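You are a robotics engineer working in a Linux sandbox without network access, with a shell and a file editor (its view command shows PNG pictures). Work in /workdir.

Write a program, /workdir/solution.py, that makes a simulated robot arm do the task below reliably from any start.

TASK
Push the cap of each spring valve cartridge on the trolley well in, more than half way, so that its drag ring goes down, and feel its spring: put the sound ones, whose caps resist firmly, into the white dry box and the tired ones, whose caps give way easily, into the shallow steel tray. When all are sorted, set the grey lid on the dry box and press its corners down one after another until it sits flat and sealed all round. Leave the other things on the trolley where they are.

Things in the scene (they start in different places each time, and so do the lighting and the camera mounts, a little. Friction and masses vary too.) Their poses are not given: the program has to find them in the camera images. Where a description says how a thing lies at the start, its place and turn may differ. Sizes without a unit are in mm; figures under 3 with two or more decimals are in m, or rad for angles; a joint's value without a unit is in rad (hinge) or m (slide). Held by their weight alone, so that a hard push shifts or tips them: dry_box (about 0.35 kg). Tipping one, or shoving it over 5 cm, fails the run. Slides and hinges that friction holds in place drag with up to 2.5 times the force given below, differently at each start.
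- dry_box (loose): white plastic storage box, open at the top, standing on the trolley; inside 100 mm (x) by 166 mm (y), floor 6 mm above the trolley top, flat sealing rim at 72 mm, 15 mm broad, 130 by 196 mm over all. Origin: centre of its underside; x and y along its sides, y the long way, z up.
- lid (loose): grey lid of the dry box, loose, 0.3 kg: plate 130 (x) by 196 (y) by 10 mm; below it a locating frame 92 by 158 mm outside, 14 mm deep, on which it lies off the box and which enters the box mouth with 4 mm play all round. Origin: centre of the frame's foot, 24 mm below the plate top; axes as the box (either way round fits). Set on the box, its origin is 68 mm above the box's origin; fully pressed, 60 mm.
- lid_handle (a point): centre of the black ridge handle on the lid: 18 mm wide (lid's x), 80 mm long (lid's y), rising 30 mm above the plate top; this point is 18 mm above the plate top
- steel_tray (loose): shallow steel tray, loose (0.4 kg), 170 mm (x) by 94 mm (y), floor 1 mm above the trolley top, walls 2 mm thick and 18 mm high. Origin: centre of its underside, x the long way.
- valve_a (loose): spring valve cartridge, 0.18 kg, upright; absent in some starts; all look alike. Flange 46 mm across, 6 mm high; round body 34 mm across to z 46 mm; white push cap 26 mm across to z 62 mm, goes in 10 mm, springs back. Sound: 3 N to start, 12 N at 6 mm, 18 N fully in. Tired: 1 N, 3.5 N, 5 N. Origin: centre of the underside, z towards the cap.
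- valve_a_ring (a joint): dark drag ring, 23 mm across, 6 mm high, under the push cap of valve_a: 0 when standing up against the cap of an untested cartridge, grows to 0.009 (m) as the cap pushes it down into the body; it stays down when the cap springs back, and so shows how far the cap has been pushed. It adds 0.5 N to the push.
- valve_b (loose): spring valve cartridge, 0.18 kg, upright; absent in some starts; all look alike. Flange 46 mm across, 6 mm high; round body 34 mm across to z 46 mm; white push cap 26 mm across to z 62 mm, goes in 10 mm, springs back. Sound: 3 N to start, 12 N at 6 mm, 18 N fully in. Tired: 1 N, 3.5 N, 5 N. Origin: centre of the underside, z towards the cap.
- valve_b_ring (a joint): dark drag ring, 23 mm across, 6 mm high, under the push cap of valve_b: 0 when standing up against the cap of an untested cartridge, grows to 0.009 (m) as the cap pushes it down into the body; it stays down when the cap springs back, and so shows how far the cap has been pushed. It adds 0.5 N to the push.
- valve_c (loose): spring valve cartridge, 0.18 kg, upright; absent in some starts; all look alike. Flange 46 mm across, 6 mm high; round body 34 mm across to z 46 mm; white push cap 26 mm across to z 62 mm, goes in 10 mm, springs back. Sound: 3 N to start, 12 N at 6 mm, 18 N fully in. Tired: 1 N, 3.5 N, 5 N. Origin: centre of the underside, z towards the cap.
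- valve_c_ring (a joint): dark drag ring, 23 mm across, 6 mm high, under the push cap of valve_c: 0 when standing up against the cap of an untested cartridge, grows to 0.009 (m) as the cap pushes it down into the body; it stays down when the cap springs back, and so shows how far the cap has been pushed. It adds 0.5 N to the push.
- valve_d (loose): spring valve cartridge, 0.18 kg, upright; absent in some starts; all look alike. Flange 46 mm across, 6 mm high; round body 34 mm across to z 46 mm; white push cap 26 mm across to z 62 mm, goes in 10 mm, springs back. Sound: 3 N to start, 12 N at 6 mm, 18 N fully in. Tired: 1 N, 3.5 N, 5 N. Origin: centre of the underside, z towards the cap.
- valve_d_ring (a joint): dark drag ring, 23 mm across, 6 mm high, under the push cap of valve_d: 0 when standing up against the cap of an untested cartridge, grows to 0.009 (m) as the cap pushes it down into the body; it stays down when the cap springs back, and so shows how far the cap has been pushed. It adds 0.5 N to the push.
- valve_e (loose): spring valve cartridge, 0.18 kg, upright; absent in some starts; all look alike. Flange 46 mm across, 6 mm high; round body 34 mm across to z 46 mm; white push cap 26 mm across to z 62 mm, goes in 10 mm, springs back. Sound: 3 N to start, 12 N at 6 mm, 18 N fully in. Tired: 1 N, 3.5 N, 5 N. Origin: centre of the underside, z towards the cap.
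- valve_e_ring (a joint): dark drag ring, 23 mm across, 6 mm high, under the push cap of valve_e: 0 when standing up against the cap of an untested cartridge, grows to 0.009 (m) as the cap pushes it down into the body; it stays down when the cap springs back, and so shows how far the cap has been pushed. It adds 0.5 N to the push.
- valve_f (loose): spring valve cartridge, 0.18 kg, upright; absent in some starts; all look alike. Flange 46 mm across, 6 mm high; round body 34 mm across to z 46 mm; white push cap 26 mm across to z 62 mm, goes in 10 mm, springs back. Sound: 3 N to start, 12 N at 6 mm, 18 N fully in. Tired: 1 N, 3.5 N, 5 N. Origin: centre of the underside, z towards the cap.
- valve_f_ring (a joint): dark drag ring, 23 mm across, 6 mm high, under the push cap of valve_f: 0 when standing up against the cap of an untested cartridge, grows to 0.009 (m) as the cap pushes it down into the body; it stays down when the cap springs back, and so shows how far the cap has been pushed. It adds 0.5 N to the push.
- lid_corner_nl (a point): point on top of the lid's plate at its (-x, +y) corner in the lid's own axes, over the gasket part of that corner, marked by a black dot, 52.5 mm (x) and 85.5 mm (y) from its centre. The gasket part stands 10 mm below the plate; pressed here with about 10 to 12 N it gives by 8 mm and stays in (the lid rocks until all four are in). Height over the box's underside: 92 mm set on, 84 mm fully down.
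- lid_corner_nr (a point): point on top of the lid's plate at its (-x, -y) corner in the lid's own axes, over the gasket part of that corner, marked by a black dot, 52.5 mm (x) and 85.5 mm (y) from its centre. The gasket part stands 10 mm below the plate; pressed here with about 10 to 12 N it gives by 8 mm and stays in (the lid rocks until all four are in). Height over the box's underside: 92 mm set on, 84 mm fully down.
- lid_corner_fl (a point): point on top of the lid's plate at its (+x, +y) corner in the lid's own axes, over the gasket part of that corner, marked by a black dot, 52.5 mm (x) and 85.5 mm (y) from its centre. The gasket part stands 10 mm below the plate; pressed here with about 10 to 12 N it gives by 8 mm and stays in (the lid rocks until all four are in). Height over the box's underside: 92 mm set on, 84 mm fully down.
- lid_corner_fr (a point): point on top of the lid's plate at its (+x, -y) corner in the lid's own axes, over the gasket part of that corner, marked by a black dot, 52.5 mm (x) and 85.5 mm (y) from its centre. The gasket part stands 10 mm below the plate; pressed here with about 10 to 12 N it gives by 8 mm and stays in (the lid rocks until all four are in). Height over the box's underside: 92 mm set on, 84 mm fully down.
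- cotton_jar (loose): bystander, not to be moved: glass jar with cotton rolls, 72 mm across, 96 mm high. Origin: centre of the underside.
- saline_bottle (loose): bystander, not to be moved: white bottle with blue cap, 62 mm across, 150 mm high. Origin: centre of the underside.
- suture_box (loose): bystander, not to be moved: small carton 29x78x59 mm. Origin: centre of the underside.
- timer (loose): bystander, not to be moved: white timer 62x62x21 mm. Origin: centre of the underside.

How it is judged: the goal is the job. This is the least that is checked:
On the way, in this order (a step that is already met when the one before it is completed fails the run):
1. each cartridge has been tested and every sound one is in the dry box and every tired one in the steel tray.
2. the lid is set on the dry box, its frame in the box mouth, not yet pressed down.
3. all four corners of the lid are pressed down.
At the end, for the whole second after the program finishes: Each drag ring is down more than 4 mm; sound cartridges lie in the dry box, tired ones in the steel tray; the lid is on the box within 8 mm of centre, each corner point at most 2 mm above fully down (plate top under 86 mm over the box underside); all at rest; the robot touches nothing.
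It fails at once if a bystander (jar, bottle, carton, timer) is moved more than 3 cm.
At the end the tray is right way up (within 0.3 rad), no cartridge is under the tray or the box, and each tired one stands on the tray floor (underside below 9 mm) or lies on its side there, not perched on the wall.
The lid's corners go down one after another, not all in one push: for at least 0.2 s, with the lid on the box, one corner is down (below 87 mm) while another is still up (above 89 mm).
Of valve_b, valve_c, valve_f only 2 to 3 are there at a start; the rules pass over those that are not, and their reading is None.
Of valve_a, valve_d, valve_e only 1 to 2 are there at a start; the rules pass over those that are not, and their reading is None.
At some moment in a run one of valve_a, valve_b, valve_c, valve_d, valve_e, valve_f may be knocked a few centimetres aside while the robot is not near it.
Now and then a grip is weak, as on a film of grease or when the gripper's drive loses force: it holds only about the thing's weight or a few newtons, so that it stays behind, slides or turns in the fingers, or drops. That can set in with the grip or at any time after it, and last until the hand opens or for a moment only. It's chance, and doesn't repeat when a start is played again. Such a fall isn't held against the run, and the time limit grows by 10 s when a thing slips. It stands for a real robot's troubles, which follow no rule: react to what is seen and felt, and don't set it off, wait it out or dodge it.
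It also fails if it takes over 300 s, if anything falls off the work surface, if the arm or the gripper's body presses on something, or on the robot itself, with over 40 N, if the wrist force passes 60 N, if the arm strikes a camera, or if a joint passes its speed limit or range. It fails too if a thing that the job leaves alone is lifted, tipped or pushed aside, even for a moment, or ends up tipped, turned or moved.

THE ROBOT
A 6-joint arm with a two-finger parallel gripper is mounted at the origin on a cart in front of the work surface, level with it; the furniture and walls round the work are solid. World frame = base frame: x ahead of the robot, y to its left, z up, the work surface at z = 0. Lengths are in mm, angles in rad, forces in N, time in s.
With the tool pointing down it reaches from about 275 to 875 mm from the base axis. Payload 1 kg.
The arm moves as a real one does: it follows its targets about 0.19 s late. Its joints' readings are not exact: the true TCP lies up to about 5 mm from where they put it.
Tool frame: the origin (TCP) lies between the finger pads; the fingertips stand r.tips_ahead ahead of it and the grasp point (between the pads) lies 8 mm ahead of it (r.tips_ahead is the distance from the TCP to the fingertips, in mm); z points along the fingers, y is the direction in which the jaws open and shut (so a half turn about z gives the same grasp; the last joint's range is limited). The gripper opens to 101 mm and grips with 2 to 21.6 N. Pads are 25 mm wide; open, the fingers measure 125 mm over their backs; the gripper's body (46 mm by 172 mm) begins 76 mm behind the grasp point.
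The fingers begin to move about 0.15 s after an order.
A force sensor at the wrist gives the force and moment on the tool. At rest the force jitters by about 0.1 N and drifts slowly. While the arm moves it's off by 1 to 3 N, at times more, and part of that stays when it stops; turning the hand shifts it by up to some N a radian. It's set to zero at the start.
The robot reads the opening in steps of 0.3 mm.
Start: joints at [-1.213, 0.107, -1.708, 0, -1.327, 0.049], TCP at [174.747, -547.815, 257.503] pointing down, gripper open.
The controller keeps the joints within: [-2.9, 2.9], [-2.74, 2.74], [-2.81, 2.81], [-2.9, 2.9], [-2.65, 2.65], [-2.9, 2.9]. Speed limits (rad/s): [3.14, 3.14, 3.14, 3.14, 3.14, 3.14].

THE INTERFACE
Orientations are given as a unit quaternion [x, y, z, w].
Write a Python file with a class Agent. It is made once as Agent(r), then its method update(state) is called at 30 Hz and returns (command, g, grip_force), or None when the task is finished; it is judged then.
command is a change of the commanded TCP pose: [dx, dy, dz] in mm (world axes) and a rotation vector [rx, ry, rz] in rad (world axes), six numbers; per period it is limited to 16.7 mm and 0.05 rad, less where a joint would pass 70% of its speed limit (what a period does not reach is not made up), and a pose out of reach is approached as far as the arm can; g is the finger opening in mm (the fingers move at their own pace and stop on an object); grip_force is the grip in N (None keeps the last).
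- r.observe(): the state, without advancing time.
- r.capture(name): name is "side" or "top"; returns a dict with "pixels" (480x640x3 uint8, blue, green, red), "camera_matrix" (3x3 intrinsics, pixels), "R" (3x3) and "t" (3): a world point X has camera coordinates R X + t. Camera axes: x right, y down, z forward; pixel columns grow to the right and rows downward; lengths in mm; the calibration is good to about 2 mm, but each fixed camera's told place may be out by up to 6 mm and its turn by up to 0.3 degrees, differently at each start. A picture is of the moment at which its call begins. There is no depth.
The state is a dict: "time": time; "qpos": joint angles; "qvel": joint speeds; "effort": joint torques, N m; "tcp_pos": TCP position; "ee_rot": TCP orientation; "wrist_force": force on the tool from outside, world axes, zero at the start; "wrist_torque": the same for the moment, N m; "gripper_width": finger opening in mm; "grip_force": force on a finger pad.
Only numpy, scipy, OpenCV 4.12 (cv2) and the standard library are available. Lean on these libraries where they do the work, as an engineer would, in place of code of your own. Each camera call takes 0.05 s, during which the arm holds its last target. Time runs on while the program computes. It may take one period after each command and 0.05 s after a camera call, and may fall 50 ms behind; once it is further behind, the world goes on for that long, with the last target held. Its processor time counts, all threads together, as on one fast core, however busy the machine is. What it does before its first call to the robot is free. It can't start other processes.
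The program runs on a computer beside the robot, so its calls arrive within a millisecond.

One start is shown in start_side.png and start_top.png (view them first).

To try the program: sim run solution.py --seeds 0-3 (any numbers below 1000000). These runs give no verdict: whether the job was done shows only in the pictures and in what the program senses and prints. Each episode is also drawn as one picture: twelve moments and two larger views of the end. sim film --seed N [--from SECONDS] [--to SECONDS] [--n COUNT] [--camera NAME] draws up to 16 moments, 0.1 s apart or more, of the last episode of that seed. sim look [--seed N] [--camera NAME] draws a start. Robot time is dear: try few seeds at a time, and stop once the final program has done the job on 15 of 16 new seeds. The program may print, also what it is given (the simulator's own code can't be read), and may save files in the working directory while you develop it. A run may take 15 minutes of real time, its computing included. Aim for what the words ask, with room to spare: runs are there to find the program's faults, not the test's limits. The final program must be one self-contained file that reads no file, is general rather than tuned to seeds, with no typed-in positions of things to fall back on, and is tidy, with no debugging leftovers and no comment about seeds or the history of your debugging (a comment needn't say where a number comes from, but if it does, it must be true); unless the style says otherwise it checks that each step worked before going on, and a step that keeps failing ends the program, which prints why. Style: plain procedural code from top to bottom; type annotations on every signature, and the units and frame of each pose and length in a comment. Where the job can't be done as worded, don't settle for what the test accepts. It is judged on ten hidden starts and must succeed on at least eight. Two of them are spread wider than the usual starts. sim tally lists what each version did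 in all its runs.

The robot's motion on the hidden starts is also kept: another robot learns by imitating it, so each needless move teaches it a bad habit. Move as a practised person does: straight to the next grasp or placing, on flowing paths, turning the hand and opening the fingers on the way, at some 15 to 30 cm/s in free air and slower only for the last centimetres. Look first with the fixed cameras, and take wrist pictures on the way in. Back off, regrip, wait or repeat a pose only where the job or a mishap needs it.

View /workdir/start_side.png

View /workdir/start_top.png

```bash
cd /workdir; ls -la; sim --help; sim run --help; sim look --help; sim film --help; nproc; python3 -c "import cv2,scipy;print(cv2.__version__,scipy.__version__)"
```

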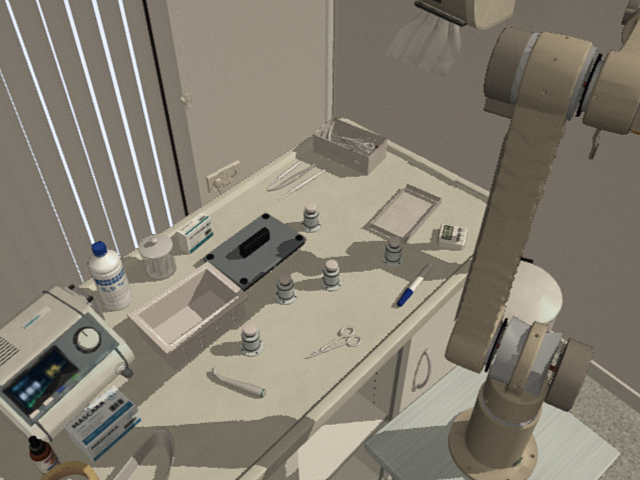

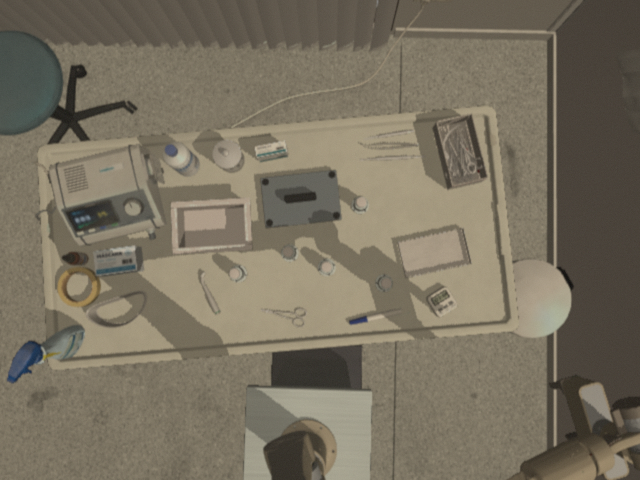

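```text
total 952
drwxr-xr-x  3 agent agent   4096 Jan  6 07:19 .
drwxr-xr-x 23 root  root    4096 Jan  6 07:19 ..
drwxr-xr-x  2 agent agent   4096 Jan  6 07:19 pics
-rw-r--r--  1 agent agent 527767 Jan  1  1970 start_side.png
-rw-r--r--  1 agent agent 430725 Jan  1  1970 start_top.png
usage: sim [-h] {run,look,film,tally} ...

positional arguments:
  {run,look,film,tally}

options:
  -h, --help            show this help message and exit
usage: sim run [-h] [--seeds SEEDS] [--film] program

positional arguments:
  program

options:
  -h, --help     show this help message and exit
  --seeds SEEDS
  --film
usage: sim look [-h] [--seed SEED] [--camera CAMERA]

options:
  -h, --help       show this help message and exit
  --seed SEED
  --camera CAMERA
usage: sim film [-h] [--seed SEED] [--from START] [--to STOP] [--n N]
                [--camera CAMERA]

options:
  -h, --help       show this help message and exit
  --seed SEED
  --from START
  --to STOP
  --n N
  --camera CAMERA
4
4.12.0 1.16.1
```

```bash
cd /workdir; mkdir -p data; cat > cap.py <<'E'
import numpy as np, pickle, time, os
class Agent:
    def __init__(s, r):
        s.r=r
        print([a for a in dir(r) if not a.startswith('_')], r.tips_ahead)
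        st=r.observe(); print(st)
        d={n:[r.capture(n) for _ in range(3)] for n in ('side','top')}
        for n in d: print(n,{k:v for k,v in d[n][0].items() if k!='pixels'})
        pickle.dump(d,open('/workdir/data/c_%d.pkl'%time.time_ns(),'wb'))
    def update(s, st): return None
E
time sim run cap.py --seeds 0-1; ls data pics; sim tally
```

```text
seed 0: ran (1.6 s)
  peaks (forces smoothed over 0.04 s; joint_speed as a share of its limit): {'wrist_N': 0.34, 'joint_speed': 0.0}
  printed:
    ['PlanningError', 'capture', 'observe', 'tips_ahead'] 19.0
    {'time': 0.0, 'qpos': array([-1.21307904,  0.10649336, -1.72187044,  0.00257711, -1.32668901,
            0.048975  ]), 'qvel': array([ 0.00302641,  0.00252681, -0.00817327,  0.00061011, -0.0035717 ,
           -0.00064731]), 'effort': array([-3.19508080e-02, -1.69744253e+01,  1.35939244e+01, -6.20232673e-01,
           -8.46845707e-02,  1.00730944e-02]), 'tcp_pos': array([ 173.31771809, -542.0973223 ,  250.0441116 ]), 'ee_rot': array([ 0.80721436, -0.5902187 , -0.00493563, -0.00474245]), 'wrist_force': array([0., 0., 0.]), 'wrist_torque': array([-5.23877077e-05, -7.37111784e-04,  4.45886584e-04]), 'grip_force': 0.0, 'gripper_width': 100.838}
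    side {'camera_matrix': array([[648.33347396,   0.        , 308.95526497],
           [  0.        , 648.33347396, 244.30960564],
           [  0.        ,   0.        ,   1.        ]]), 'R': array([[-0.62367954, -0.78158256, -0.01235029],
           [-0.54703447,  0.44769423, -0.70733525],
           [ 0.55837005, -0.43439449, -0.70677034]]), 't': array([ 294.34061299,  349.92014362, 1116.62173126])}
    top {'camera_matrix': array([[543.04574812,   0.        , 322.52274606],
           [  0.        , 543.04574812, 240.12525467],
           [  0.        ,   0.        ,   1.        ]]), 'R': array([[ 0.00267171, -0.99999496,  0.00171461],
           [-0.99578021, -0.00281772, -0.09172692],
           [ 0.09173129, -0.00146231, -0.99578272]]), 't': array([ -18.32355489,  552.07938813, 1323.66470468])}
seed 1: ran (1.6 s)
  peaks (forces smoothed over 0.04 s; joint_speed as a share of its limit): {'wrist_N': 0.34, 'joint_speed': 0.0}
  printed:
    ['PlanningError', 'capture', 'observe', 'tips_ahead'] 19.0
    {'time': 0.0, 'qpos': array([-1.21306533,  0.10650593, -1.72188956,  0.00256346, -1.32668513,
            0.04901127]), 'qvel': array([ 0.00052744,  0.00428841, -0.00764028,  0.00196371,  0.00338217,
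            0.00250582]), 'effort': array([ -0.02648529, -17.00747529,  13.60639865,  -0.61648973,
            -0.0568335 ,   0.02346212]), 'tcp_pos': array([ 173.31917319, -542.08966876,  250.02744546]), 'ee_rot': array([ 0.80720862, -0.59022641, -0.004951  , -0.00474444]), 'wrist_force': array([0., 0., 0.]), 'wrist_torque': array([0.00854354, 0.00569537, 0.0032193 ]), 'grip_force': 0.0, 'gripper_width': 100.838}
    side {'camera_matrix': array([[648.33347396,   0.        , 308.95526497],
           [  0.        , 648.33347396, 244.30960564],
           [  0.        ,   0.        ,   1.        ]]), 'R': array([[-0.6368425 , -0.77097776, -0.00499273],
           [-0.55311503,  0.46137586, -0.69368299],
           [ 0.53711768, -0.43900525, -0.72026314]]), 't': array([ 292.65447799,  350.08290741, 1137.41212592])}
    top {'camera_matrix': array([[543.04574812,   0.        , 322.52274606],
           [  0.        , 543.04574812, 240.12525467],
           [  0.        ,   0.        ,   1.        ]]), 'R': array([[-0.01927869, -0.99980028,  0.00526651],
           [-0.99755407,  0.01888086, -0.06730071],
           [ 0.06718784, -0.00655109, -0.99771884]]), 't': array([ -24.44844466,  519.40449703, 1332.22462157])}
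2 run
data:
c_1799220009102041553.pkl
c_1799220009127516361.pkl

pics:
version 1, cap.py: 2 runs, on seeds 0-1; peak wrist force 0 N, highest fall 0 mm, largest shift of a thing to be left alone 0 mm
The program as it stands hasn't run.

real	0m7.771s
user	0m0.029s
sys	0m0.004s
```

```bash
cd /workdir; sim look --seed 2; sim look --seed 3 --camera top; sim look --seed 3 --camera wrist; ls pics; sim run cap.py --seeds 2-11 | grep -c ran; ls data; cat > common.py <<'E'
import pickle,glob,numpy as np,cv2
def load():
    return [pickle.load(open(f,'rb')) for f in sorted(glob.glob('/workdir/data/c_*.pkl'))]
E
python3 -c "
from common import *
D=load()
for n in ('top','side'):
  im=[d[n][0]['pixels'] for d in D]
  cv2.imwrite('pics/all_%s.png'%n,np.vstack([np.hstack(im[i:i+3]) for i in range(0,12,3)]))
d=D[0]
print((d['top'][0]['pixels'].astype(float)-d['top'][1]['pixels']).std(),(d['side'][0]['pixels'].astype(float)-d['side'][1]['pixels']).std())
"
```

View /workdir/pics/all_top.png

View /workdir/pics/all_side.png

```text
picture: /workdir/pics/look_1.png
picture: /workdir/pics/look_2.png
look_1.png
look_2.png
10
c_1799220009102041553.pkl
c_1799220009127516361.pkl
c_1799220034162298067.pkl
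c_1799220035247955774.pkl
c_1799220037395962570.pkl
c_1799220037760382201.pkl
c_1799220043933254786.pkl
c_1799220047121724147.pkl
c_1799220048403049353.pkl
c_1799220051892077679.pkl
c_1799220052683335805.pkl
c_1799220056892221625.pkl
2.009693255153862 3.009005889846425
refused: cameras: side, top
```

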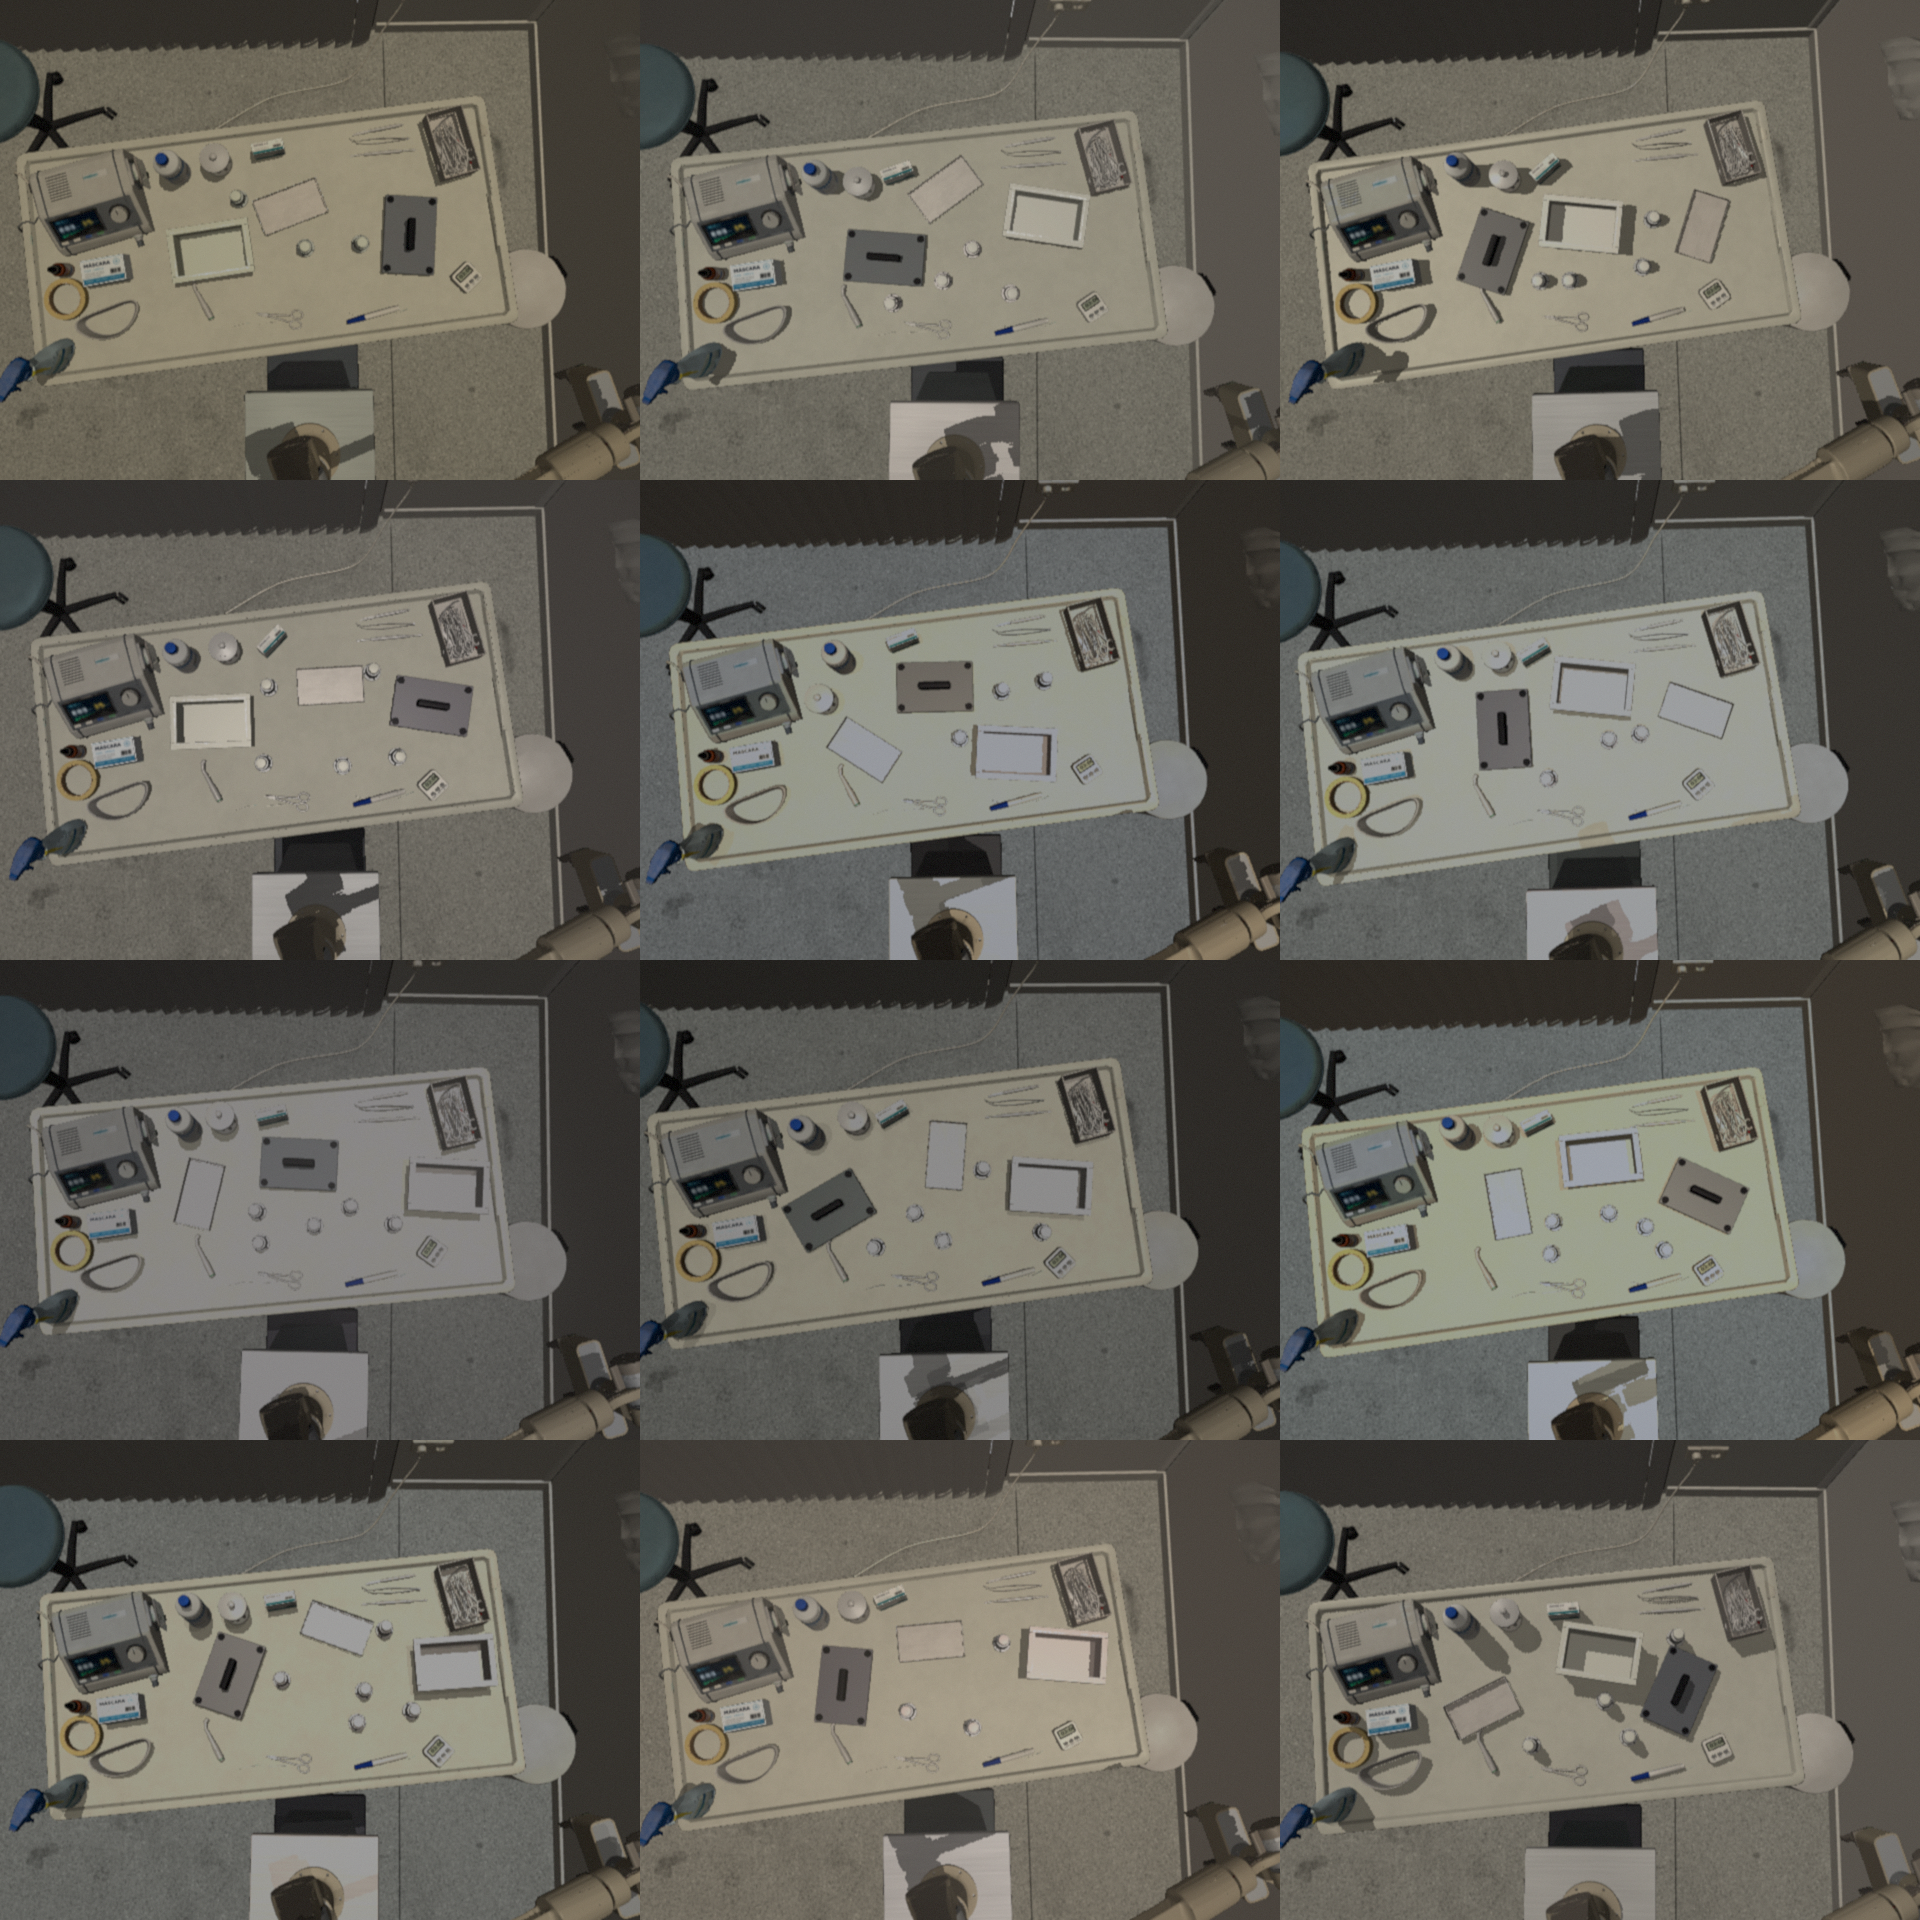

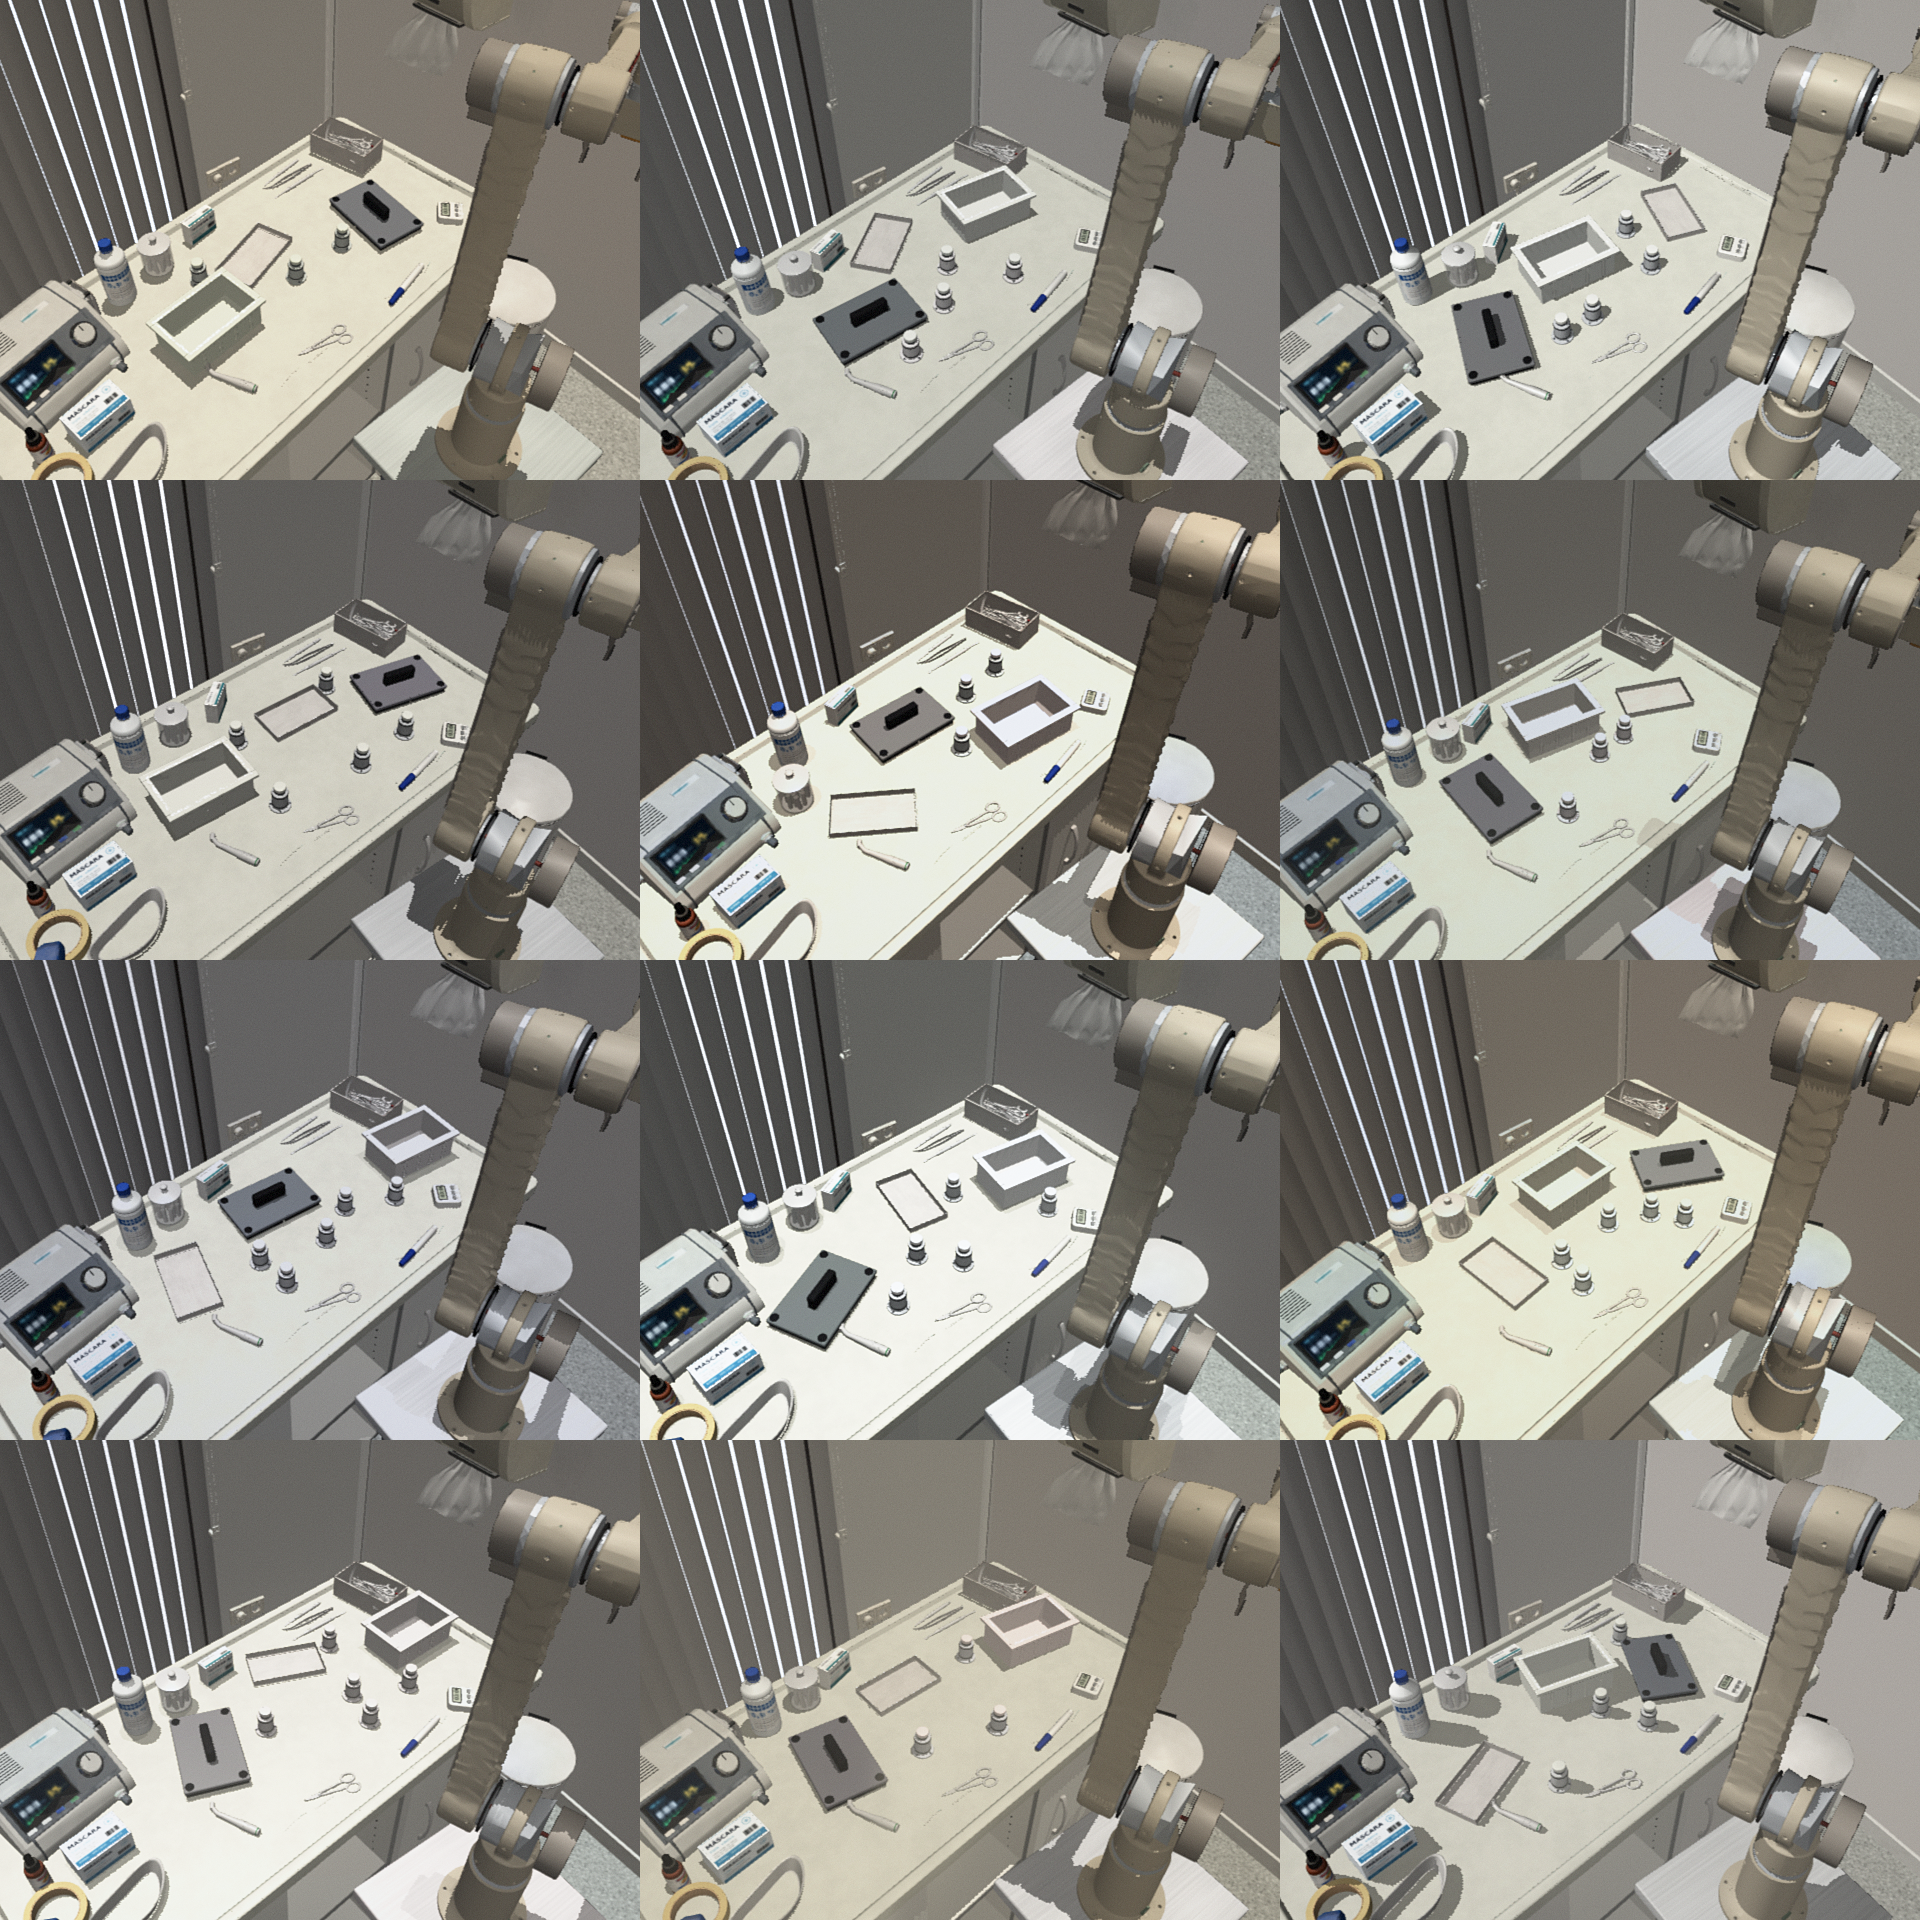

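```bash
cd /workdir; python3 -c "
from common import *
D=load()
def z(i,n,x0,x1,y0,y1,k):
  im=np.mean([c['pixels'] for c in D[i][n]],0).astype(np.uint8)
  return cv2.resize(im[y0:y1,x0:x1],None,fx=k,fy=k,interpolation=cv2.INTER_CUBIC)
cv2.imwrite('pics/z1.png',np.vstack([z(i,'top',150,520,130,320,4) for i in (6,11)]))
cv2.imwrite('pics/z2.png',np.vstack([z(i,'side',120,490,150,380,4) for i in (3,11)]))
"
```

View /workdir/pics/z1.png

View /workdir/pics/z2.png

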